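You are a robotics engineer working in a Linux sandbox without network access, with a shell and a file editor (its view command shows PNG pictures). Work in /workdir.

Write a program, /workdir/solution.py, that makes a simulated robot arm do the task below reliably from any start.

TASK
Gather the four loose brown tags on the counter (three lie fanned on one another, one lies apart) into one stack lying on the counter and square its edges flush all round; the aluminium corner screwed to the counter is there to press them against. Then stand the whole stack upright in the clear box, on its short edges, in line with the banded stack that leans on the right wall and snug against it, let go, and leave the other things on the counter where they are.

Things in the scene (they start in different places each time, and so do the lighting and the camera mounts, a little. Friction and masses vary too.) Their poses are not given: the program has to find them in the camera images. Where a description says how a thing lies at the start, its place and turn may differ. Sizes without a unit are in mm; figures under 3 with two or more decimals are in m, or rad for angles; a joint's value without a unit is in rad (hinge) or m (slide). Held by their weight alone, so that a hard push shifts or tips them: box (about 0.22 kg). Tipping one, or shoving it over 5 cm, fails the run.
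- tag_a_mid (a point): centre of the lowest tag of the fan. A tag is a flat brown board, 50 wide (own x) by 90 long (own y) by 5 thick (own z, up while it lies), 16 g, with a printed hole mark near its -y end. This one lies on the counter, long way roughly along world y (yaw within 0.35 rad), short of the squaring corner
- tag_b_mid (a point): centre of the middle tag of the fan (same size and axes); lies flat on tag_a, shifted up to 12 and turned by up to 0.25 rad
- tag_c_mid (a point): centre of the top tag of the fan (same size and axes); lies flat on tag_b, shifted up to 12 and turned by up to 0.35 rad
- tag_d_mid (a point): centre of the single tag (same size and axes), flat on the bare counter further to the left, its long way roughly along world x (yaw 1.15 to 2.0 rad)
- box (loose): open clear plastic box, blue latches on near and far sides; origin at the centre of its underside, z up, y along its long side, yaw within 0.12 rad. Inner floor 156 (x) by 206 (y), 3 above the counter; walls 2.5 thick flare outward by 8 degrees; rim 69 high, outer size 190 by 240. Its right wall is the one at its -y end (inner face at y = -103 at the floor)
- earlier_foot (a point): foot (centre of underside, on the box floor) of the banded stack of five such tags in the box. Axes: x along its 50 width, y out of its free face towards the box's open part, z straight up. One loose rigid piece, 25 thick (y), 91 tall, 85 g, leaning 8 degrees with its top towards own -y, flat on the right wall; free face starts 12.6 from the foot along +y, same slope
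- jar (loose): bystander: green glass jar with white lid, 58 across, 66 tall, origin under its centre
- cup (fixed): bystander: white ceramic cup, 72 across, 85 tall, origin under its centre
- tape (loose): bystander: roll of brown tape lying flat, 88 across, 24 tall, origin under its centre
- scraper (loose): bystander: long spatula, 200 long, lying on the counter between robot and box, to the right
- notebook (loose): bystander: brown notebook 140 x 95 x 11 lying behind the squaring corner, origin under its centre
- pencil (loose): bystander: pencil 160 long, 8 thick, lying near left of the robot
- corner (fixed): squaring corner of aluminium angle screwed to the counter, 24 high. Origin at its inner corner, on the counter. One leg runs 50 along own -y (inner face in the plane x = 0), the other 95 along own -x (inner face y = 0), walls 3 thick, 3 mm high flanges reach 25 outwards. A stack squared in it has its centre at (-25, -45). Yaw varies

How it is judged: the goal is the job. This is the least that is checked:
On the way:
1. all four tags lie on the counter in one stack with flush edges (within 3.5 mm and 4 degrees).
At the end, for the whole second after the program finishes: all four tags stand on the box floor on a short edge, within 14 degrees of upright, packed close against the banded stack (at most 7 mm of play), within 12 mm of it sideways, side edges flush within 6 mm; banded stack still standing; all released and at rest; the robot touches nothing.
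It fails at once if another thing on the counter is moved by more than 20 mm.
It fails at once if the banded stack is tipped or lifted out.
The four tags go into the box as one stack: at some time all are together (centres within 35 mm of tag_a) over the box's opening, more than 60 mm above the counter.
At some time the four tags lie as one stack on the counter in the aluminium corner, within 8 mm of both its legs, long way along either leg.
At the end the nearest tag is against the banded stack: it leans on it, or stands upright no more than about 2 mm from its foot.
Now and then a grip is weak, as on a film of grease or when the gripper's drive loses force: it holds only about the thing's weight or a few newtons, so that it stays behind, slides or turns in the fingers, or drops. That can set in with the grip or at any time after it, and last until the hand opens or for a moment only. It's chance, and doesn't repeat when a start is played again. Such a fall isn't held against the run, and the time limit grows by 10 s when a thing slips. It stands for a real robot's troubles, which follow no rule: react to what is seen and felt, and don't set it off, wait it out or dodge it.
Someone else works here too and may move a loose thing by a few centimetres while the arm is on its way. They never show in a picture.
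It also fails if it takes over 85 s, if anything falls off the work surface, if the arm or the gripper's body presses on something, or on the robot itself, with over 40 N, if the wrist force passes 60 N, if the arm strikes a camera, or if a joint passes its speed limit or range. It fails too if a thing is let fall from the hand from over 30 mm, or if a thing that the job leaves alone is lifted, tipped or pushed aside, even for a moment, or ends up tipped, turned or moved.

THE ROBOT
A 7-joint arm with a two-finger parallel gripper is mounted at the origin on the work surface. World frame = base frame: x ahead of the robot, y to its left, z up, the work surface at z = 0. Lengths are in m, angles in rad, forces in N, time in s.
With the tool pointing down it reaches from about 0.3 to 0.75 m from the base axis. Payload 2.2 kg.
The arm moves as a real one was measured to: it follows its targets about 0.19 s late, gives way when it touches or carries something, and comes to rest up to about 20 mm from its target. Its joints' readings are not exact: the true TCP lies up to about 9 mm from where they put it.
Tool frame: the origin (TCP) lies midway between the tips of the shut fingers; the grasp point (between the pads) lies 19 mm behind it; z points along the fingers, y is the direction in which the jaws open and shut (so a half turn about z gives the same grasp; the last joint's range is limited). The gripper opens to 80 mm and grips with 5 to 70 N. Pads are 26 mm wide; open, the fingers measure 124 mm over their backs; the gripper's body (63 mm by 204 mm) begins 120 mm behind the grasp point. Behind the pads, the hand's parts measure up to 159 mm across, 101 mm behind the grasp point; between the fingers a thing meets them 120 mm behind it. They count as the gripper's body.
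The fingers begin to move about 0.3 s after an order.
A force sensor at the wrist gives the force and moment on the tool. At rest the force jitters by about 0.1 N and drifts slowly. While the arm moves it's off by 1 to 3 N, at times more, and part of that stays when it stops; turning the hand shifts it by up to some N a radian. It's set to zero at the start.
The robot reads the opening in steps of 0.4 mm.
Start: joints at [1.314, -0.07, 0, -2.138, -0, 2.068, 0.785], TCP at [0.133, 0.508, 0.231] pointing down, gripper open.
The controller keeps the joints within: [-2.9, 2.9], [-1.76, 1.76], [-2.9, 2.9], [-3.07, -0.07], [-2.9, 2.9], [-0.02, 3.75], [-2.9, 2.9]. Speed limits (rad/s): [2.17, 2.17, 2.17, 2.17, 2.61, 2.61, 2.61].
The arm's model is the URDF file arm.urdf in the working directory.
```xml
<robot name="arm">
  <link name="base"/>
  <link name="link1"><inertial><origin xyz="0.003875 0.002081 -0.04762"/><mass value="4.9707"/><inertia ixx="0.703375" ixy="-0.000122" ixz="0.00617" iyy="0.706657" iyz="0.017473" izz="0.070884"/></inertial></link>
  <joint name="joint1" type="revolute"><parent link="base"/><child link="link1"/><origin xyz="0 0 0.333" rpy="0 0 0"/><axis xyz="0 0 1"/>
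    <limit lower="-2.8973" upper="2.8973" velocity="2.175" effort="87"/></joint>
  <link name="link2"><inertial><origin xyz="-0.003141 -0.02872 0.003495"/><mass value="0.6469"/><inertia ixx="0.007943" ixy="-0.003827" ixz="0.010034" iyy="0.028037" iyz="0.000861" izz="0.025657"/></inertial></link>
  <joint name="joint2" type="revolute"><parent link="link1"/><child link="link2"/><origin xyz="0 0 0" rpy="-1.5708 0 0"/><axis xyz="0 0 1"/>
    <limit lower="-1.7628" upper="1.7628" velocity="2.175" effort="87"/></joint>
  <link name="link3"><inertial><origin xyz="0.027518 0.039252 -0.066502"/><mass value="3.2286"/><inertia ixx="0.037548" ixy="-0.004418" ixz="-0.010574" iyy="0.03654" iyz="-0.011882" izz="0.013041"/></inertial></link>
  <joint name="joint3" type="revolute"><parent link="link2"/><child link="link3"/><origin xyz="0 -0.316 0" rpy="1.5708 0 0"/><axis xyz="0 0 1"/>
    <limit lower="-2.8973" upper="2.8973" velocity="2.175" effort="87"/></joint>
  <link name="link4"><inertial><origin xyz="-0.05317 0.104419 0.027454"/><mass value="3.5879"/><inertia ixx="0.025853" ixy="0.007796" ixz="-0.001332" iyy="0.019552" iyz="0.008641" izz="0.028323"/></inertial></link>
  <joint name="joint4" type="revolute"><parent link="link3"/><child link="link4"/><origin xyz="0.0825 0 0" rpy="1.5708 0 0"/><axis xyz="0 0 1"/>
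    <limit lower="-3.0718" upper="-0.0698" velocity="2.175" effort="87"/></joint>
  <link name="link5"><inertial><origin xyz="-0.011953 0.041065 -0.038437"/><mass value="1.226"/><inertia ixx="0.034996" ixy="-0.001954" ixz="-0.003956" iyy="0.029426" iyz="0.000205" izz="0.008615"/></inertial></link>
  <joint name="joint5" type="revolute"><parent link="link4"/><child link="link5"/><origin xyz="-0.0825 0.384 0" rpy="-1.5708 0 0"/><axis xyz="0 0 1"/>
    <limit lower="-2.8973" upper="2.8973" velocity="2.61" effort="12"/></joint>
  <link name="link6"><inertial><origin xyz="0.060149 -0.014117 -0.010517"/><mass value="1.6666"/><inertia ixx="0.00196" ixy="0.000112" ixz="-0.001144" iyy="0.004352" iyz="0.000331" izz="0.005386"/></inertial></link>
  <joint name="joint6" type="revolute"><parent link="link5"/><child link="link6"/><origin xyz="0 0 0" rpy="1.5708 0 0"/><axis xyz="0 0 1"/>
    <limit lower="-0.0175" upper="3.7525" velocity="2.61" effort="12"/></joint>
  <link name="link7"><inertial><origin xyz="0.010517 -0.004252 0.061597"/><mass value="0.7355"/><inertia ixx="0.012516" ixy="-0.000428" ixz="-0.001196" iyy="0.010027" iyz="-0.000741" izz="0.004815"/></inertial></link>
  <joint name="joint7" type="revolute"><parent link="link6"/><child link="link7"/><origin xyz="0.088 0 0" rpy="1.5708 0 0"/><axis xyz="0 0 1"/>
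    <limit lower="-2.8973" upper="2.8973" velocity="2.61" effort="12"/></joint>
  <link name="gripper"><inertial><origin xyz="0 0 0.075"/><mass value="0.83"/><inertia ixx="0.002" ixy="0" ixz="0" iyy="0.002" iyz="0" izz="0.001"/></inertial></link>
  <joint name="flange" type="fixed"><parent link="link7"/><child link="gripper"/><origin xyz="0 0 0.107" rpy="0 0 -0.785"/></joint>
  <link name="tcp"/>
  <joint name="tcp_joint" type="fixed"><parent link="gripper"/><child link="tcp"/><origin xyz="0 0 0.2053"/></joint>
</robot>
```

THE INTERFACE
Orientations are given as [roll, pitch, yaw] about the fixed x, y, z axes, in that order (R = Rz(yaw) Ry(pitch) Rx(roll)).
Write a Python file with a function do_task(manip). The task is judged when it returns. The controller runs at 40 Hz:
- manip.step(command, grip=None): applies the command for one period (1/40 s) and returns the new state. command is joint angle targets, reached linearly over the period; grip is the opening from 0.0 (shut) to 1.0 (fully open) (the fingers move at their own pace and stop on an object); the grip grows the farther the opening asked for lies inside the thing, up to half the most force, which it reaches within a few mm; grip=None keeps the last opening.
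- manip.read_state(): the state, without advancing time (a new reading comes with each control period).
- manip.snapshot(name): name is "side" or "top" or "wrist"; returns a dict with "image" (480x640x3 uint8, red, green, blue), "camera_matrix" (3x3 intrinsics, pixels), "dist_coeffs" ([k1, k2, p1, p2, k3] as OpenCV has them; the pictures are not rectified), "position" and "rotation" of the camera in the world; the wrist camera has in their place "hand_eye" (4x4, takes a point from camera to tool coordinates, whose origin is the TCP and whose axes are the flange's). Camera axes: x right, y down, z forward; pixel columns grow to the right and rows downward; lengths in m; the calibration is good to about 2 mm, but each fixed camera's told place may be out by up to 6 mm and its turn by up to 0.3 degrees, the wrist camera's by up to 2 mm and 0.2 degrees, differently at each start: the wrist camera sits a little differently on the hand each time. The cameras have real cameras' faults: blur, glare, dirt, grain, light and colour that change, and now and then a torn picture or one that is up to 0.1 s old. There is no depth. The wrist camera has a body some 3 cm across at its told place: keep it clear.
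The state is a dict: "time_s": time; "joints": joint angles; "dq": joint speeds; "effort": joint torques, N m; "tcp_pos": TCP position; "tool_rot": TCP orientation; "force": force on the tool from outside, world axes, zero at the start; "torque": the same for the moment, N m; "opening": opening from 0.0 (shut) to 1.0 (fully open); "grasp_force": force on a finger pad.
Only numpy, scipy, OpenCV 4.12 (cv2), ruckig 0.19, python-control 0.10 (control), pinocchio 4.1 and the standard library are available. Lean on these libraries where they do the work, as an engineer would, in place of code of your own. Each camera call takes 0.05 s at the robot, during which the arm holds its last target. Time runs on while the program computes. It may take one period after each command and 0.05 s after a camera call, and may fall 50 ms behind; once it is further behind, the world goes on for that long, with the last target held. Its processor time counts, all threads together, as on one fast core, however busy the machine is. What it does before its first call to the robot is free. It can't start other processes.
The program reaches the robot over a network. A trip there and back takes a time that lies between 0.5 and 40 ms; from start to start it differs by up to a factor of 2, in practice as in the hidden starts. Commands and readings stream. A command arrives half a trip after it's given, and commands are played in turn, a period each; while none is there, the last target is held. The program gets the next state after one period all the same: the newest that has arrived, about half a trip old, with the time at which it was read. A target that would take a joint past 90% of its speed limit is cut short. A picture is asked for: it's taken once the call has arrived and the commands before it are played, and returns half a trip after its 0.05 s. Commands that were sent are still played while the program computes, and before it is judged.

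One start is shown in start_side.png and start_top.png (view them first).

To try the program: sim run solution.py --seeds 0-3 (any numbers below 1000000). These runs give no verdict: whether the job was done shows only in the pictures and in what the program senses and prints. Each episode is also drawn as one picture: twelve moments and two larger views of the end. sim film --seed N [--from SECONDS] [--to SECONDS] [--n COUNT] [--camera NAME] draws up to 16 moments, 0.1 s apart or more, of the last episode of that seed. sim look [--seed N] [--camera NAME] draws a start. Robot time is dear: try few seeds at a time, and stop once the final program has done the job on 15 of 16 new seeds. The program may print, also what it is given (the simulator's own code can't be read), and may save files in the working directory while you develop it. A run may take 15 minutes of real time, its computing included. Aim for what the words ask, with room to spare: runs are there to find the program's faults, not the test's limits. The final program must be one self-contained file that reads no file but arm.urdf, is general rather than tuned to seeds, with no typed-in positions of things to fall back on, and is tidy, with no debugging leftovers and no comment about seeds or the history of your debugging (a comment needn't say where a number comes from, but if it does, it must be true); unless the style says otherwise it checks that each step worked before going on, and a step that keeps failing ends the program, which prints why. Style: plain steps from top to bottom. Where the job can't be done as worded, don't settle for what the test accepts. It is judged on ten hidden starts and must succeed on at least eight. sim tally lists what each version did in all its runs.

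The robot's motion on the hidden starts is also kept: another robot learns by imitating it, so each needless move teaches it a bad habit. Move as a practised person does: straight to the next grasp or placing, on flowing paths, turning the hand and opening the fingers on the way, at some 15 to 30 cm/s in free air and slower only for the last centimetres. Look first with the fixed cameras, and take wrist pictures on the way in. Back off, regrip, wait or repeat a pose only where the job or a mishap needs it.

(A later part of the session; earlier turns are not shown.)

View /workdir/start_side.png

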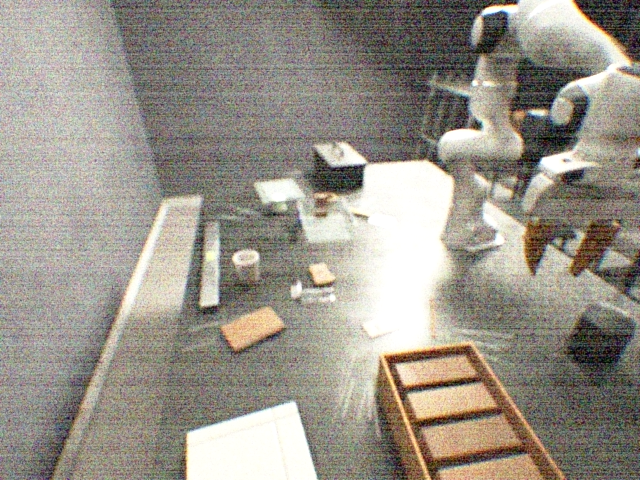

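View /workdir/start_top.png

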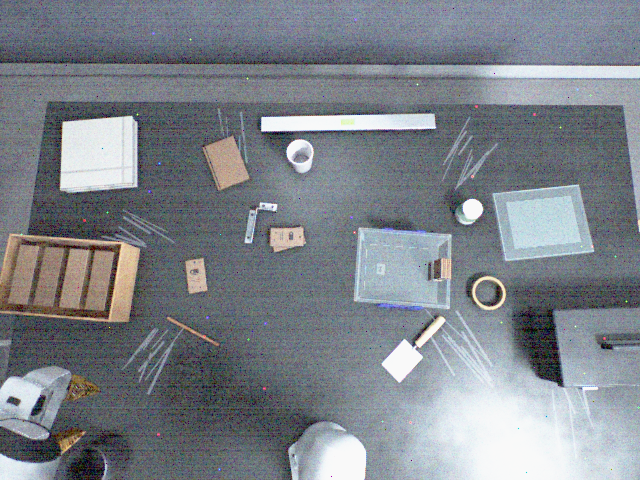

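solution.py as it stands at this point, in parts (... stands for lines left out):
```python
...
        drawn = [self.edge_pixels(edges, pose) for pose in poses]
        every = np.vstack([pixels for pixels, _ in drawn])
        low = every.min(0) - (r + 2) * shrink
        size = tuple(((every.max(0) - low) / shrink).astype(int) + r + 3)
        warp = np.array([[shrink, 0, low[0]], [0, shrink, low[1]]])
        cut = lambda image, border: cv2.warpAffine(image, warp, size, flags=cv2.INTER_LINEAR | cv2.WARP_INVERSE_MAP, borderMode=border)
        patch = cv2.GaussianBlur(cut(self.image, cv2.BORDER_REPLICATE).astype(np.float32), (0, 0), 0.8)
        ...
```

```bash
cd /workdir; python3 - <<'E'
s=open('dev/main.py').read()
def rep(a,b,n=1):
    global s
    assert s.count(a)>=1,a
    s=s.replace(a,b)
def between(a,b,new):
    global s
    i=s.index(a); j=s.index(b,i) if b else len(s); s=s[:i]+new+s[j:]
rep("TAIL_GRIP = 0.021 ","TAIL_GRIP = 0.032 ")
rep("ATTEMPTS = 6","ATTEMPTS = 5")
rep("WIDE, NARROW, LIGHT, FIRM, PUSHING = 0.080, 0.063, 0.0495, 0.040, 0.030     # finger openings",
"""WIDE, NARROW, PUSHING = 0.080, 0.063, 0.030     # finger openings
LIGHT, GENTLE, FIRM = 0.0495, 0.0488, 0.040     # openings that hold tags with about 3, 8 and 35 N""")
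between("    def browns(","    def edge_pixels(","")
rep("from copy import copy\n","")
between("    def edge_field(","    def search(",'''    def edge_field(self, low, size, shrink, brown):
        """Cosine and sine of twice the edge direction in a window, fading where there is no edge."""
        warp = np.array([[shrink, 0, low[0]], [0, shrink, low[1]]])
        flags = cv2.INTER_LINEAR | cv2.WARP_INVERSE_MAP
        image = cv2.blur(self.image, (3, 3)) if shrink > 1 else self.image
        window = cv2.warpAffine(image, warp, size, flags=flags, borderMode=cv2.BORDER_REPLICATE)
        window = cv2.GaussianBlur(window.astype(np.float32), (0, 0), 0.8)
        clear = cv2.erode(cv2.warpAffine(self.clear, warp, size, flags=flags), np.ones((3, 3)))
        cos2 = sin2 = 0
        for layer in (window, 700 * brownness(window)) if brown else (window,):
            gx, gy = cv2.Sobel(layer, -1, 1, 0, scale=1 / 8), cv2.Sobel(layer, -1, 0, 1, scale=1 / 8)
            xx, xy, yy = (g if g.ndim == 2 else cv2.transform(g, np.ones((1, 3))) for g in (gx * gx, gx * gy, gy * gy))
            weight = clear / (xx + yy + 40 + 4 * np.median((xx + yy)[::4, ::4]))
            cos2, sin2 = cos2 + (xx - yy) * weight, sin2 + 2 * xy * weight
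        return cv2.GaussianBlur(cos2, (0, 0), 1.0), cv2.GaussianBlur(sin2, (0, 0), 1.0)

''')
rep("def search(self, edges, guess, reach, turns, shrink=1):\n        \"\"\"The pose within reach of the guess at which most model edges lie on picture edges.\"\"\"",
'''def search(self, edges, guess, reach, turns, shrink=1, brown=False):
        """The pose within reach of the guess at which most model edges lie on picture edges.

        With brown, the borders of brown areas count double, so shadows and reflections count less.
        """''')
rep("        cos2, sin2 = self.edge_field(low, tuple(((every.max(0) - low) / shrink).astype(int) + r + 3), shrink)",
"        size = tuple(((every.max(0) - low) / shrink).astype(int) + r + 3)\n        cos2, sin2 = self.edge_field(low, size, shrink, brown)")
rep("then.search(TAG_EDGES, top, 0.006, [0], 2)","then.search(TAG_EDGES, top, 0.01, [0], 2)")
rep("np.linalg.norm(self.state[\"force\"]) > 20","np.linalg.norm(self.state[\"force\"]) > 22")
between("    def wait_for_gap(","    def top_view",'''    def wait_for_gap(self, gap):
        """Wait until the fingers, on their way to the opening ordered, have passed gap."""
        require(self.wait_until(lambda: (self.gap() - gap) * (self.opening - gap) > 0), "the fingers are blocked")

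    def wait_for_grip(self):
        """Wait for a firm hold on the tags' sides. A grip that feels weak is taken anew."""
        for retry in (True, False):
            self.wait_until(lambda: self.gap() < TAG_W + 0.001, timeout=1.2)
            if self.wait_until(lambda: self.state["grasp_force"] > 25, timeout=0.2) or not retry:
                break
            self.open(NARROW)
            self.wait_for_gap(NARROW - 0.006)
            self.open(FIRM)
        self.wait(0.05)
        require(FIRM + 0.003 < self.gap() < TAG_W + 0.001, "the fingers did not close on the tags' sides")
        self.holding = True

''')
rep("""        while not condition() and self.clock < end:
            self.tick()
""","""        while not condition() and self.clock < end:
            self.tick()
        return condition()
""")
rep("        self.top = None\n","        self.top, self.match = None, 0.0\n")
rep('''    def is_pile(self):
        """Shaped like tags that lie roughly on one another."""''','''    def is_neat(self):
        """Shaped like tags that lie on one another closely enough for one grip."""''')
between("        mask = (((colours - ground) @ step","    def bulky",'''        brown = brownness(plan.blur(plan.image, 0.002)) - brownness(ground) > 0.65 * patch.warmth
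        mask = (((colours - ground) @ step > 0.45 * step @ step) & (outside < 5) | brown & (outside < 3)).astype(np.uint8)
        mask |= cv2.erode(rough, np.ones((9, 9)))
        return Patch(plan, cv2.morphologyEx(mask, cv2.MORPH_OPEN, np.ones((3, 3))), patch.warmth)

    def piles(self, scattered=False):
        """Single tags and piles of them, each with the pose of its uppermost tag."""
        piles = []
        for patch in self.patches:
            if patch.is_neat():
                guess = self.view.search(TAG_EDGES, patch.pose, 0.012, np.arange(-0.3, 0.31, 0.1))
            elif scattered and 0.0035 < patch.area < 0.019 and patch.width > 0.04:
                guess = self.view.search(TAG_EDGES, patch.pose, patch.length / 2, np.arange(0, np.pi, 0.1), brown=True)
            else:
                continue
            top, match = self.view.fit(TAG_EDGES, guess, spans=(2, 2))
            if match > 0.7 and np.linalg.norm(patch.points - top[:3], axis=1).min() < 0.012:
                piles.append(self.sharpened(patch) if patch.is_neat() else patch)
                piles[-1].top, piles[-1].match = top, match
        return piles

''')
between("    def banded_face(","_DBG",'''    def box(self):
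        """Poses of the box and of the banded stack's free face: a rim with a small brown patch at its right end."""
        best, found = 0, None
        for patch in self.patches:
            if patch.width > 0.03 and patch.length < 0.09:
                stack = self.view.on_plane(self.view.project(patch.pose[:3]), 0.07)
                guess = np.r_[stack[:2] + (0, 0.1), 0, 0]
                guess = self.view.search(RIM_EDGES, guess, 0.06, np.arange(-0.24, 0.25, 0.04))
                box, match = self.view.fit(RIM_EDGES, guess, spans=(2, 2))
                x, y, _ = local(box, stack)
                if abs(x) < 0.06 and abs(y + 0.095) < 0.02 and match > 0.4 and match * patch.warmth > best:
                    best, found = match * patch.warmth, (box, moved(box, x, FACE_IN_BOX, BOX_FLOOR))
        return found


''')
between("class Scene:",None,'''class Scene:
    """What is known of the counter, as the top camera places it."""

    def __init__(self):
        self.corner = self.box = self.face = None
        self.offset = np.zeros(4)   # from the top camera's pose of the corner to the arm's
        self.pile = None            # the pile on which the others are gathered
        self.grip = None            # hand pose across that pile's rear half
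        self.strays = []
        self.lookalikes = []        # places of other things that pass for tags
        self.obstacles = None
        self.lay_down_at = None     # hand pose at which what is held could be put back

    def in_corner(self, x, y, z=0.0):
        """The arm's hand pose at a point of the corner's frame, heading into the long leg."""
        return np.r_[moved(self.corner + self.offset, x, y, z), 0] + (0, 0, 0, np.pi / 2, 0)

    def from_corner(self, pose):
        """Where one of the arm's poses is in the corner's frame."""
        return local(self.corner + self.offset, pose[:3])

    def arm_grip(self, z):
        """The grip on the pile in the arm's own readings, z above the counter."""
        x, y, _ = local(self.corner, self.grip[:3])
        return self.in_corner(x, y, z) + (0, 0, 0, self.grip[3] - self.corner[3] - np.pi / 2, 0)


def pile_grip(pile, corner):
    """Hand pose across a pile's rear half, turned so that the pile is narrow there."""
    options = []
    for change in np.arange(-0.12, 0.13, 0.04):
        frame = np.r_[pile.pose[:3], heading(pile.pose[3], corner[3] + np.pi / 2) + change]
        x, y, _ = local(frame, pile.points).T
        along = np.partition(x, 60)[60] - 0.002 + TAIL_GRIP
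        beside, ahead, _ = local(corner, place(frame, (along, 0, 0)))
        if beside > -0.058:
            along -= max(ahead - BESIDE_LEG + 0.003, 0)
        across = y[np.abs(x - along) < FINGER_HALF_WIDTH]
        grip = np.r_[moved(frame, along, (across.min() + across.max()) / 2), 0]
        options.append((np.ptp(across) + 0.05 * abs(change), grip))
    return min(options, key=lambda option: option[0])[1]


def can_be_base(pile, scene):
    """A neat pile on the corner's open side, from where it can be slid in."""
    x, y, _ = local(scene.corner, pile.pose[:3])
    askew = heading(pile.pose[3] - scene.corner[3] - np.pi / 2, 0)
    return (pile.is_neat() and -0.16 < x < (-0.015 if y > -0.11 else 0.03) and -0.16 < y < -0.035 and abs(askew) < 0.8
            and np.linalg.norm(scene.obstacles - pile.pose[:3], axis=1).min() > 0.06)


def free_spot(scene):
    """Hand pose for starting a pile on the corner's open side, as far as needed from other things."""
    taken = np.vstack([scene.obstacles] + [pile.points for pile in scene.strays])

    def room(spot):
        x, y, _ = local(moved(scene.corner, *spot), taken).T
        return min(np.maximum(np.abs(x) - 0.05, np.abs(y) - 0.055).min(), 0.01)

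    spots = [(x, y) for x in (-0.075, -0.11, -0.15, -0.19) for y in (-0.075, -0.11, -0.15)]
    x, y = max(spots, key=room)
    return np.r_[moved(scene.corner, x, y + TAIL_GRIP - TAG_L / 2), 0] + (0, 0, 0, np.pi / 2, 0)


def look_over_counter(arm, scene):
    """Find the tags, the corner, the box and tall things beside them with the top camera."""
    first = scene.corner is None
    survey = Survey(arm.top_view(2))
    piles = sorted(survey.piles(scattered=not first), key=lambda pile: -pile.match)
    DB(survey.view, *[(TAG_EDGES, p.top) for p in piles])  #D
    box = survey.box()
    require(box or not first, "the box with the banded stack is not seen")
    scene.box, scene.face = box or (scene.box, scene.face)
    if first:
        require(len(piles) >= 2, "the fan and the single tag are not both seen")
        corner, match = max(map(survey.corner_by, piles[:2]), key=lambda found: found[1])
        require(match > 0.7, "the squaring corner is not seen")
        scene.corner, piles = corner, piles[:2]
        scene.lookalikes = [patch.pose[:3] for patch in survey.patches
                            if min(np.linalg.norm((patch.pose - pile.pose)[:2]) for pile in piles) > 0.02]
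    piles = [pile for pile in piles
             if pile.match > 0.9 or all(np.linalg.norm(pile.pose[:3] - at) > 0.025 for at in scene.lookalikes)]
    require(piles, "no loose tags are seen")
    tall = [place(scene.box, RIM_EDGES[:, 0]), place(scene.face, FACE_EDGES[:, 0]), survey.bulky(piles[0].warmth)]
    scene.obstacles = np.vstack(tall) * (1, 1, 0)
    bases = [pile for pile in piles if can_be_base(pile, scene)]
    scene.pile = min(bases, key=lambda pile: np.linalg.norm((pile.pose - scene.corner)[:2]), default=None)
    scene.strays = [pile for pile in piles if pile is not scene.pile]
    scene.grip = pile_grip(scene.pile, scene.corner) if scene.pile else free_spot(scene)
    N(arm, 'survey', scene.grip, *[(p.top * 1e3).round().tolist() + [p.is_neat(), round(p.match, 2)] for p in scene.strays], scene.corner, scene.face)  #D


def sight_corner(arm, scene, view, reach):
    """Tie the arm's readings to the top camera by the corner, as a wrist picture shows it."""
    guess = view.search(CORNER_EDGES, scene.corner + scene.offset, reach, (-0.04, 0, 0.04), 2)
    corner, match = view.fit(CORNER_EDGES, guess, 0.002)
    DB(view, (CORNER_EDGES, corner)); N(arm, 'corner', corner, match, corner - scene.corner)  #D
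    if match > 0.55:
        scene.offset[[0, 1, 3]] = (corner - scene.corner)[[0, 1, 3]]
    return match > 0.55


def grip_on(tag):
    return np.r_[moved(tag, TAIL_GRIP - TAG_L / 2), 0]


def crosswise(tag):
    """Hand pose at a tag's middle with the jaws along its length."""
    return np.r_[tag[:3], heading(tag[3] + np.pi / 2, np.pi / 2), 0]


def come_over(arm, tag, hand_at):
    """Bring the hand down towards a lying tag and find it with the wrist camera on the way."""
    if np.linalg.norm((hand_at(tag) - arm.goal())[:2]) > 0.08:
        arm.start(at_height(hand_at(tag), 0.12))
        arm.finish(early=0.6)
    arm.start(at_height(hand_at(tag), 0.05), 0.9)
    arm.finish(early=0.45)
    for _ in range(3):
        view = arm.wrist_view()
        guess = view.search(TAG_EDGES, tag, 0.055, np.arange(-0.45, 0.46, 0.075), 3)
        seen, match = view.fit(TAG_EDGES, guess, 0.008)
        DB(view, (TAG_EDGES, seen)); N(arm, 'tag', seen, match, 'top-wrist', seen - tag)  #D
        if match > 0.6:
            near = np.linalg.norm((seen - tag)[:2]) < 0.02
            tag = seen
            if near:
                return tag
            arm.start(at_height(hand_at(tag), 0.05))
        arm.finish(early=0.1)
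    raise Mishap("the tag is not seen under the hand")


def room_needed(tag, obstacles, margin):
    """How far along its own y a tag has to move for the fingers' mounts to clear tall things."""
    x, y, _ = local(grip_on(tag), obstacles).T
    reach = NARROW / 2 + FINGER_MOUNT + margin
    y = y[(np.abs(x) < FINGER_HALF_WIDTH + margin) & (np.abs(y) < reach)]
    if len(y) == 0:
        return 0.0
    nearest = y[np.abs(y).argmin()]
    return nearest - np.sign(nearest) * (reach + 0.01)


def sweep_clear(arm, tag, distance):
    """Push a tag sideways, out from beside something tall, with the fingers' narrow side."""
    arm.open(PUSHING)
    tag = come_over(arm, tag, crosswise)
    way = np.sign(distance) * turn(tag[3])[:, 1]
    behind = crosswise(tag) - np.r_[way * (TAG_W / 2 + FINGER_HALF_WIDTH + 0.004), 0, 0]
    behind[4] = -0.12 * way @ turn(behind[3])[:, 0]
    arm.start(at_height(behind, arm.goal()[2] - 0.02), 0.7)
    arm.wait(0.4)
    arm.start(moved(behind, z=0.003), 0.6)
    arm.touch_down(0.025)
    arm.start(arm.goal() + np.r_[way * (abs(distance) + 0.005), 0, 0], 0.7)
    arm.finish(early=0.15)
    arm.start(at_height(arm.goal() - np.r_[way * 0.003, 0, 0], 0.06), 0.7)
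    arm.wait(0.3)
    arm.open(NARROW)
    tag = moved(tag, 0, distance)
    arm.start(at_height(grip_on(tag), 0.08))
    arm.finish(early=0.6)
    return tag


def pick_up(arm, scene, stray):
    """Grip the uppermost tag across its rear half. Gives the hand's pose and the tag's."""
    tag = np.r_[stray.top[:2], TAG_T, heading(stray.top[3], 0.6)]
    distance = room_needed(tag, scene.obstacles, 0.005)
    if not distance:
        arm.open(NARROW)
        expected, tag = tag, come_over(arm, tag, grip_on)
        if np.linalg.norm((tag - expected)[:2]) > 0.012:
            distance = room_needed(tag, scene.obstacles, 0.008)
    if distance:
        N(arm, 'sweep', distance)  #D
        tag = come_over(arm, sweep_clear(arm, tag, distance), grip_on)
    arm.start(moved(grip_on(tag), z=0.002), 0.7)
    arm.touch_down(0.03)
    arm.open(FIRM)
    if scene.pile:
        for pile in Survey(arm.top_view()).piles():
            if np.linalg.norm((pile.pose - scene.pile.pose)[:2]) < 0.06 and can_be_base(pile, scene):
                scene.grip = pile_grip(pile, scene.corner)
    arm.wait_for_grip()
    hand = scene.lay_down_at = arm.pose()
    count = max(1, int((tag[2] - hand[2] + 0.0005) / TAG_T))
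    N(arm, 'gripped', hand, 'vis', tag[2] - hand[2], count, arm.gap(), arm.state['grasp_force'], scene.grip)  #D
    return hand, moved(hand[:4], TAG_L / 2 - TAIL_GRIP, 0, count * TAG_T)


def lay_on_pile(arm, scene, hand, tag):
    """Carry what is in the hand to the pile, set it on top and let go."""
    scene.offset[2] = scene.offset[2] or hand[2]
    past_box = hand[1] < scene.grip[1]
    height = 0.115 if past_box else 0.07
    arm.start(moved(arm.goal(), z=height), 1.0 if past_box else 0.8)
    arm.wait(0.6 if past_box else 0.25)
    arm.start(scene.arm_grip(height))
    arm.finish(early=0.5)
    arm.start(scene.arm_grip(0.045), 0.7)
    arm.wait(0.45)
    for _ in range(2):
        view = arm.wrist_view()
        seen, match = view.held(hand, tag, tag[2] - hand[2])
        N(arm, 'held', local(tag, seen[:3]), seen[3] - tag[3], match)  #D
        level = match > 0.6 and abs(seen[2] - tag[2]) < 0.008
        if level and (sight_corner(arm, scene, view, 0.025) or not scene.pile):
            break
        arm.finish()
    else:
        raise Mishap("the corner is not seen from the hand" if level else "the tag has turned in the fingers")
    arm.start(scene.arm_grip(0.021), 0.55)
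    top = arm.touch_down(0.03)
    N(arm, 'pile top', top - hand[2])  #D
    arm.open(WIDE)
    arm.wait_for_gap(WIDE - 0.012)


def come_over_pile(arm, scene):
    """Bring the open, empty hand to just above the pile."""
    arm.open(WIDE)
    arm.start(scene.arm_grip(0.11))
    arm.finish(early=0.6)
    arm.start(scene.arm_grip(0.05), 0.9)
    arm.wait(0.6)
    sight_corner(arm, scene, arm.wrist_view(), 0.025)
    arm.start(scene.arm_grip(0.026), 0.55)
    arm.finish(early=0.3)


def rise(arm):
    arm.start(at_height(arm.goal(), max(arm.goal()[2], 0.15)))
    arm.finish(early=0.45)


def step_aside(arm):
    """Take the hand up and out of the top camera's way."""
    rise(arm)
    arm.start(arm.home)
    arm.finish(early=0.3)


def gather(arm, scene):
    """Lay every stray tag on the pile. Ends with the open hand just above the pile."""
    if not scene.strays:
        come_over_pile(arm, scene)
    for _ in range(6):
        if not scene.strays:
            return
        stray = scene.strays.pop(0)
        lay_on_pile(arm, scene, *pick_up(arm, scene, stray))
        if not stray.is_neat():
            step_aside(arm)
            look_over_counter(arm, scene)
            if not scene.strays:
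                come_over_pile(arm, scene)
        elif scene.strays:
            rise(arm)
    raise Mishap("the tags will not come together")


def slide_to_corner(arm, scene):
    """Squeeze the pile's sides in line, slide it alongside the short leg and let go."""
    arm.start(scene.arm_grip(0.005), 0.5)
    floor = arm.touch_down(0.016)
    N(arm, 'floor', floor - scene.offset[2])  #D
    require(floor < scene.offset[2] + 0.0035 or not scene.offset[2] or scene.retry, "a finger came down on a tag")
    scene.offset[2] = floor
    arm.open(FIRM)
    arm.wait_for_grip()
    N(arm, 'squeezed', arm.gap(), arm.state['grasp_force'])  #D
    scene.lay_down_at = arm.pose()
    x, y, _ = scene.from_corner(arm.pose())
    arm.start(moved(arm.goal(), z=0.0015), 0.3)
    if x > -0.035 and y < -0.11:
        arm.start(scene.in_corner(-0.035, y, 0.0015))
        arm.finish(early=0.25)
    y = np.clip(y, -0.088, BESIDE_LEG - 0.003)
    arm.start(scene.in_corner(-TAG_W / 2 - 0.002, y, 0.0015), max(0.9, 9 * abs(x + TAG_W / 2)))
    arm.finish(early=0.25)
    arm.open(NARROW)
    arm.finish(early=0.05)
    sight_corner(arm, scene, arm.wrist_view(), 0.01)
    arm.wait_for_gap(TAG_W + 0.002)


def square_up(arm, scene):
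    """Push the tags' rear ends flush against the long leg, then pinch their sides flush."""
    x, flush = -TAG_W / 2, -TAG_L - FINGER_HALF_WIDTH
    inwards = turn(scene.corner[3] + scene.offset[3])[:, 1]
    rear = scene.from_corner(arm.pose())[1] - TAIL_GRIP
    arm.start(scene.in_corner(x - 0.001, rear - FINGER_HALF_WIDTH - 0.007, 0.0007), 0.75)
    arm.finish(early=0.45)
    arm.open(PUSHING)
    arm.wait_for_gap(PUSHING + 0.008)
    arm.start(scene.in_corner(x, flush - 0.004, 0.0007), 0.75)
    felt = arm.creep(0.02 * inwards, 0.012, 3.5)
    N(arm, 'pushed', felt, scene.from_corner(arm.pose())[1] - flush)  #D
    require(felt and abs(scene.from_corner(arm.pose())[1] - flush) < 0.006, "the tags do not reach the corner's long leg")
    arm.start(moved(arm.goal(), -0.004), 0.3)
    arm.open(NARROW + 0.005)
    DB(arm.wrist_view())  #D
    arm.wait_for_gap(NARROW - 0.003)

    # The pads slide on along the lightly held tags, which turns any askew one straight.
    start = BESIDE_LEG - 0.011
    arm.start(scene.in_corner(x, start), 0.55)
    arm.wait(0.2)
    arm.open(LIGHT)
    arm.wait_for_gap(TAG_W + 0.002)
    jammed = arm.creep(0.025 * inwards, 0.009, 13.0)
    x, y, _ = scene.from_corner(arm.pose())
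    N(arm, 'pressed', jammed, np.r_[x, y], arm.state['force'] / 1e3, arm.gap(), arm.state['grasp_force'])  #D
    require(arm.gap() < TAG_W + 0.0005, "a tag lies askew in the stack")
    arm.start(scene.in_corner(x, y), 0.3)
    arm.open(NARROW)
    DB(arm.wrist_view())  #D
    arm.wait_for_gap(TAG_W + 0.003)


def grip_stack(arm, scene):
    """Take the squared stack by its free end with the hand tilted. Gives the hand's pose and the top tag's."""
    lift = TIP_CORNER * np.sin(GRIP_TILT)
    x = scene.from_corner(arm.goal())[0]
    arm.start(scene.in_corner(x, BESIDE_LEG - 0.003, lift + 0.003) + (0, 0, 0, 0, GRIP_TILT))
    arm.finish(early=0.25)
    height = arm.touch_down(0.012)
    N(arm, 'tilt floor', height - lift - scene.offset[2])  #D
    arm.open(FIRM)
    view = arm.wrist_view()
    expected = scene.in_corner(-TAG_W / 2, -TAG_L / 2, STACK_T)[:4]
    top, match = view.fit(TAG_EDGES, view.search(TAG_EDGES, expected, 0.01, [0], 2, brown=True), 0.002)
    DB(view, (TAG_EDGES, top)); N(arm, 'stack', local(expected, top[:3]), top[3] - expected[3], match)  #D
    old = scene.face  #D
    scene.box, scene.face = Survey(arm.top_view()).box() or (scene.box, scene.face)
    N(arm, 'box moved', scene.face - old)  #D
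    arm.wait_for_grip()
    N(arm, 'gripped', arm.gap(), arm.state['grasp_force'])  #D
    scene.lay_down_at = moved(arm.pose(), -0.035, 0.045)
    return arm.pose(), at_height(top, expected[2])


def upright(hand, top, face, away, up):
    """Hand pose that holds the stack leaning like the face, its foot away from and above the face's."""
    pose = np.r_[0, 0, 0, face[3] + np.pi / 2, hand[4] - np.pi / 2 + LEAN]
    foot = (place(top, (TAG_L / 2, 0, -STACK_T)) - hand[:3]) @ hand_rotation(hand)
    pose[:3] = place(face, (0, away, up)) - hand_rotation(pose) @ foot
    return pose


def carry_to_box(arm, scene, hand, top):
    """Swing the stack upright over the box. Gives its top tag, the banded face and the line of sight to it."""
    face = scene.face + scene.offset * (0, 0, 1, 1)
    above = upright(hand, top, face, 0.048, 0.105)
    arm.start(at_height(moved(arm.goal(), -0.008, 0.006), above[2]), 1.3)
    arm.wait(0.4)
    arm.start(above)
    arm.finish(early=0.1)
    for _ in range(3):
        view = arm.wrist_view()
        held, match = view.held(hand, top, STACK_T)
        N(arm, 'held', local(top, held[:3]), held[3] - top[3], match)  #D
        level = match > 0.6 and abs(held[2] - top[2]) < 0.006
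        if level:
            guess = view.search(np.vstack([FOOT_EDGES, BAND_EDGES]), face, 0.045, np.arange(-0.16, 0.17, 0.08), 2, brown=True)
            seen, match = view.fit(FOOT_EDGES, guess)
            DB(view, (FOOT_EDGES, seen), (BAND_EDGES, seen)); N(arm, 'face', seen, match, seen - face)  #D
            if match > 0.7:
                if np.linalg.norm((seen - face)[:2]) < 0.022:
                    return held, seen, seen[:3] - view.position
                face = seen
                arm.start(upright(hand, held, face, 0.048, 0.105))
        arm.finish(early=-0.1)
    raise Mishap("the banded stack is not seen from the hand" if level else "the stack has turned in the fingers")


def stand_in_box(arm, hand, top, face, sight_line):
    """Set the stack on the box's floor, slide it snug, let go and check how it stands."""
    arm.start(upright(hand, top, face, 0.008, 0.008), 1.1)
    if arm.creep((0, 0, -0.022), 0.014, 3.2):
        # The floor's true height tells where along the line of sight the banded stack's foot is.
        error = arm.goal()[2] + 0.0008 - upright(hand, top, face, 0, 0)[2]
        N(arm, 'box floor', error)  #D
        face = face + np.r_[sight_line * error / sight_line[2], 0]
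    arm.start(upright(hand, top, face, 0.0, 0.0007), 0.6)
    arm.finish(early=0.2)
    arm.open(NARROW)
    arm.wait_for_gap(NARROW - 0.005)
    N(arm, 'let go', local(face, arm.pose()[:3] - upright(hand, top, face, 0, 0)[:3] + face[:3]))  #D
    arm.start(upright(hand, top, face, 0.035, 0.05))
    arm.finish()
    expected = moved(face, 0, STACK_T / np.cos(LEAN))
    for _ in range(2):
        view = arm.wrist_view()
        seen, match = view.fit(FACE_EDGES, view.search(FACE_EDGES, expected, 0.007, [0], 2), 0.001)
        DB(view, (FACE_EDGES, seen)); N(arm, 'end', local(expected, seen[:3]), seen[3] - face[3], match)  #D
        DB(arm.top_view())  #D
        if match > 0.55 and np.linalg.norm(seen[:2] - expected[:2]) < 0.007:
            return
    raise Mishap("the tags do not stand against the banded stack")


def lay_down(arm, scene):
    """Put back what is in the hand, drawing it backwards so that a dangling tag comes to lie flat."""
    rise(arm)
    arm.start(moved(scene.lay_down_at, 0.03, 0, 0.13))
    arm.finish(early=0.4)
    arm.start(moved(scene.lay_down_at, 0.03, 0, 0.07), 0.8)
    arm.finish(early=0.3)
    arm.open(GENTLE)
    arm.start(moved(scene.lay_down_at, 0, 0, 0.003), 1.6)
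    arm.finish()


def recover(arm, scene):
    """Empty the hand safely and get it out of the way."""
    arm.drift = None
    if arm.holding and arm.pose()[2] > scene.lay_down_at[2] + 0.025:
        try:
            lay_down(arm, scene)
        except Mishap as mishap:
            print(f"While laying the tags down: {mishap}")
    arm.guarded = False
    arm.start(at_height(arm.pose(), arm.pose()[2] + 0.002), 0.5)
    arm.open(max(NARROW, arm.gap()))
    arm.wait_until(lambda: arm.gap() > NARROW - 0.005)
    step_aside(arm)
    arm.guarded = True


def do_task(manip):
    arm, scene = Arm(manip), Scene()
    scene.retry = False
    for _ in range(ATTEMPTS):
        try:
            look_over_counter(arm, scene)
            gather(arm, scene)
            slide_to_corner(arm, scene)
            square_up(arm, scene)
            hand, top = grip_stack(arm, scene)
            top, face, sight_line = carry_to_box(arm, scene, hand, top)
            stand_in_box(arm, hand, top, face, sight_line)
            print("The stack stands in the box.")
            return
        except Mishap as mishap:
            print(f"At {arm.state['time_s']:.1f} s: {mishap}.")
            DB(arm.wrist_view())  #D
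            recover(arm, scene)
    print(f"Gave up after {ATTEMPTS} attempts.")
''')
rep("""    require(floor < scene.offset[2] + 0.0035 or not scene.offset[2] or scene.retry, "a finger came down on a tag")""","""    require(not scene.offset[2] or floor < scene.offset[2] + 0.0035, "a finger came down on a tag")""")
rep("    scene.retry = False\n","")
rep("        self.guarded = True\n        self.halt()","        self.guarded = True\n        self.home = self.pose()\n        self.halt()")
open('dev/main.py','w').write(s)
E
dev/go.sh 0,4-6 dev/main.py | grep -v drawn || true
```

```text
seed 0: ran (24.36 s, 0.12 s of it while the program computed)
  peaks (forces smoothed over 0.04 s; joint_speed as a share of its limit): {'wrist_N': 8.79, 'joint_speed': 0.78}
  printed:
    0.00 survey [504.3, 138.3, 10.0, 1770.7, 0.0] [595.0, 323.0, 10.0, 3067.0, np.True_, np.float64(0.99)] [578.5, 241.5, -0.0, 78.9] [596.3, -295.0, 3.0, -121.2]
    2.72 tag [596.8, 326.4, 12.5, -44.3] 0.997 top-wrist [1.8, 3.8, 7.5, 30.6]
    4.41 gripped [584.0, 326.2, 4.9, -47.6, -0.5] vis 0.0076 1 0.0464 35.0867 [503.6, 138.1, 10.0, 1786.8, 0.0]
    6.56 held [-1.3, -0.2, 2.4] 0.0059 0.814
    6.56 corner [577.4, 243.0, 5.2, 107.0] 0.872 [-1.0, 1.5, 5.2, 28.1]
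    7.39 pile top 0.0151
    8.72 floor -0.0004
    9.44 squeezed 0.048 34.404
    10.37 corner [577.4, 241.6, 4.7, 103.0] 0.7539 [-1.0, 0.1, 4.7, 24.1]
    12.63 pushed True 0.0007
    14.90 pressed False [-26.6, -67.4] [-1.6, -4.1, 0.3] 0.0495 2.0916
    16.66 tilt floor -0.0003
    16.68 stack [-1.8, 1.4, -1.2] -0.0029 0.7721
    16.68 box moved [0.8, -0.3, -0.0, 0.0]
    17.23 gripped 0.0476 35.0859
    19.80 held [-10.2, -0.2, -0.8] 0.0091 0.9546
    19.80 face [597.8, -297.5, 7.5, -90.3] 0.9977 [0.7, -2.2, 0.0, 6.8]
    21.19 box floor 0.0028
    22.14 let go [-0.2, 0.1, 0.1]
    22.94 end [0.3, -0.2, -1.3] 0.0455 0.9979
    The stack stands in the box.
    LOG /workdir/data/r9223075_64ad.pkl
seed 4: ran (23.77 s, 0.12 s of it while the program computed)
  peaks (forces smoothed over 0.04 s; joint_speed as a share of its limit): {'wrist_N': 5.8, 'joint_speed': 0.79}
  printed:
    0.00 survey [530.2, 111.4, 10.0, 1859.2, 0.0] [527.0, 300.0, 10.0, 3086.0, np.True_, np.float64(0.99)] [588.7, 218.0, -0.0, 92.7] [475.5, -191.8, 3.0, -105.5]
    2.51 tag [539.2, 307.7, 9.0, -19.2] 0.9979 top-wrist [12.1, 7.7, 4.0, 36.0]
    4.10 gripped [526.9, 307.1, 4.7, -23.2, 0.4] vis 0.0043 1 0.0464 35.0002 [529.9, 111.0, 10.0, 1861.1, 0.0]
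    6.28 held [-1.6, 0.7, -1.0] 0.0016 0.9815
    6.28 corner [595.3, 222.9, 5.6, 130.9] 0.8723 [6.6, 4.9, 5.6, 38.2]
    7.06 pile top 0.0157
    8.36 floor 0.0
    9.08 squeezed 0.048 34.3329
    10.01 corner [596.6, 222.2, 2.7, 125.4] 0.834 [7.9, 4.2, 2.7, 32.7]
    12.24 pushed True -0.0016
    14.35 pressed False [-25.7, -68.6] [-0.2, -3.2, 0.0] 0.0495 1.8749
    16.13 tilt floor -0.0006
    16.16 stack [-11.2, 1.7, -0.4] -0.0128 0.9979
    16.16 box moved [0.4, -0.6, -0.0, -4.8]
    16.70 gripped 0.0476 35.1907
    19.05 held [-0.0, -0.3, -0.5] 0.0116 0.8004
    19.05 face [488.4, -189.5, 7.8, -74.1] 0.9972 [12.5, 3.0, -0.0, 3.5]
    20.61 box floor -0.0013
    21.56 let go [-0.8, -0.4, 0.5]
    22.36 end [0.6, -0.1, -1.0] 0.0447 0.9971
    The stack stands in the box.
    LOG /workdir/data/r9223075_83e1.pkl
seed 5: ran (23.28 s, 0.15 s of it while the program computed)
  peaks (forces smoothed over 0.04 s; joint_speed as a share of its limit): {'wrist_N': 6.78, 'joint_speed': 0.82}
  printed:
    0.00 survey [565.9, 86.5, 10.0, 1886.3, 0.0] [420.0, 345.0, 10.0, 3158.0, np.True_, np.float64(1.0)] [633.2, 192.9, 0.0, 33.0] [568.7, -240.3, 3.0, -56.5]
    2.10 tag [428.8, 351.4, 9.6, 49.1] 0.994 top-wrist [8.9, 6.8, 4.6, 32.3]
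    3.73 gripped [415.7, 350.8, 4.0, 45.9, -0.3] vis 0.0056 1 0.0464 35.0421 [566.0, 86.7, 10.0, 1891.6, 0.0]
    5.88 held [-0.5, -0.1, 0.2] 0.0115 0.9271
    5.88 corner [638.2, 197.2, 4.3, 66.0] 0.8928 [5.0, 4.3, 4.3, 33.0]
    6.59 pile top 0.0165
    7.84 floor 0.001
    8.57 squeezed 0.0476 34.6409
    9.49 corner [638.7, 196.9, 3.4, 62.4] 0.8183 [5.5, 4.0, 3.4, 29.4]
    11.75 pushed True -0.0003
    13.81 pressed False [-25.7, -68.7] [-0.2, -3.3, 0.2] 0.0495 1.8916
    15.62 tilt floor -0.0006
    15.65 stack [-8.1, 1.5, 0.1] -0.0129 0.9928
    15.65 box moved [0.4, -1.0, -0.0, -2.4]
    16.19 gripped 0.0476 35.2349
    18.54 held [-0.0, -0.4, 0.3] 0.0089 0.9395
    18.54 face [578.4, -237.8, 8.0, -26.4] 0.9637 [9.4, 3.5, -0.0, 3.0]
    20.06 box floor -0.0004
    21.01 let go [-0.5, 0.0, 0.3]
    21.81 end [0.3, -0.6, -1.4] 0.0331 0.9893
    The stack stands in the box.
    LOG /workdir/data/r9223073_a8b8.pkl
seed 6: stopped at 85.00 s: out of time (85.0 s, 0.57 s of it while the program computed)
  peaks (forces smoothed over 0.04 s; joint_speed as a share of its limit): {'wrist_N': 13.64, 'joint_speed': 0.82}
  printed:
    0.00 survey [591.0, 38.5, 10.0, 1710.3, 0.0] [569.0, 430.0, 10.0, 2776.0, np.True_, np.float64(0.99)] [661.1, 150.9, 0.0, -98.9] [607.5, -301.8, 3.0, -31.2]
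    2.52 tag [580.1, 438.2, 11.8, -341.0] 0.9952 top-wrist [11.6, 8.2, 6.8, 25.0]
    4.18 gripped [567.7, 442.6, 5.7, -344.2, -0.8] vis 0.0061 1 0.0464 35.0124 [592.1, 39.1, 10.0, 1710.2, 0.0]
    6.61 held [-0.8, -0.2, 0.9] 0.0062 0.9838
    6.61 corner [666.6, 153.2, 7.9, -62.9] 0.9263 [5.5, 2.3, 7.9, 36.0]
    7.57 pile top 0.0152
    8.92 floor -0.0005
    9.64 squeezed 0.0483 33.7945
    10.57 corner [668.0, 153.3, 8.0, -79.1] 0.8794 [6.9, 2.5, 8.0, 19.8]
    12.95 pushed True -0.0002
    15.18 pressed False [-26.2, -68.1] [-1.7, -3.0, 0.6] 0.0495 1.8394
    16.72 tilt floor 0.0046
    16.74 stack [-12.6, 0.4, -0.8] -0.0045 0.9935
    16.74 box moved [5.1, 401.9, -0.0, 136.0]
    17.29 gripped 0.0472 34.9906
    19.64 held [-0.3, 0.3, -0.8] 0.0126 0.9489
    19.64 face [634.7, 143.2, 8.2, -87.8] 0.7084 [22.0, 43.1, 0.0, -212.4]
    20.52 held [-1.1, -0.1, 0.8] 0.0097 0.9415
    20.52 face [644.9, 127.6, 8.2, -115.9] 0.7796 [10.2, -15.7, -0.0, -28.1]
    At 21.5 s: the hand ran into something.
    29.87 survey [463.4, 82.1, 0.0, 1471.9, 0.0] [584.0, 68.0, 10.0, 1470.0, np.False_, np.float64(0.98)] [661.1, 150.9, 0.0, -98.9] [608.9, -301.7, 3.0, -35.0]
    33.15 tag [592.3, 69.5, 21.0, 1484.8] 0.9393 top-wrist [8.0, 1.1, 16.0, 14.6]
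    35.09 gripped [591.4, 55.6, 9.6, 1484.7, -1.0] vis 0.0114 2 0.0468 35.0199 [463.4, 82.1, 0.0, 1471.9, 0.0]
    36.74 held [1.2, -0.2, 2.4] 0.0032 0.8678
    36.74 corner [667.6, 155.6, 6.4, -101.9] 0.7972 [6.5, 4.7, 6.4, -3.0]
    38.28 pile top -0.0054
    42.06 survey [495.8, 3.5, 0.0, 1471.9, 0.0] [462.0, 99.0, 10.0, 1448.0, np.True_, np.float64(1.0)] [582.0, 67.0, 10.0, 1468.0, np.False_, np.float64(0.96)] [661.1, 150.9, 0.0, -98.9] [605.9, -301.5, 3.0, -30.0]
    44.97 tag [472.0, 101.3, 13.6, 1473.0] 0.9974 top-wrist [9.6, 2.8, 8.6, 25.0]
    46.76 gripped [470.5, 87.9, 3.8, 1473.2, -0.5] vis 0.0099 2 0.0472 35.1186 [495.8, 3.5, 0.0, 1471.9, 0.0]
    47.88 held [0.8, -0.1, 1.1] 0.0059 0.989
    47.88 corner [652.7, 142.9, 5.2, -60.8] 0.0408 [-8.4, -8.0, 5.2, 38.1]
    49.42 pile top 0.0008
    51.67 tag [592.1, 69.1, 12.1, 1483.9] 0.957 top-wrist [10.1, 1.6, 7.1, 16.4]
    At 54.7 s: the fingers did not close on the tags' sides.
    58.83 survey [492.8, 5.8, 10.0, 1477.8, 0.0] [579.0, 68.0, 10.0, 1457.0, np.False_, np.float64(0.98)] [661.1, 150.9, 0.0, -98.9] [606.1, -301.7, 3.0, -43.9]
    62.09 tag [588.9, 69.8, 11.5, 1480.6] 0.9562 top-wrist [9.9, 1.6, 6.5, 23.2]
    At 65.1 s: the fingers did not close on the tags' sides.
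    69.24 survey [492.4, 5.8, 10.0, 1476.4, 0.0] [576.0, 69.0, 10.0, 1448.0, np.False_, np.float64(0.96)] [661.1, 150.9, 0.0, -98.9] [606.0, -301.5, 3.0, -31.2]
    72.51 tag [585.7, 70.4, 12.8, 1470.2] 0.974 top-wrist [10.1, 1.7, 7.8, 21.9]
    At 75.5 s: the fingers did not close on the tags' sides.
    79.61 survey [492.0, 5.4, 10.0, 1455.1, 0.0] [572.0, 69.0, 10.0, -1719.0, np.False_, np.float64(0.99)] [661.1, 150.9, 0.0, -98.9] [606.7, -302.2, 3.0, -36.9]
    82.83 tag [582.5, 71.4, 11.0, 1450.3] 0.997 top-wrist [10.3, 2.3, 6.0, 27.7]
    84.53 gripped [581.1, 58.1, 5.2, 1451.0, -0.5] vis 0.0058 1 0.0464 34.9972 [492.0, 5.4, 10.0, 1455.1, 0.0]
    LOG /workdir/data/r9223172_fe43.pkl
4 run
```

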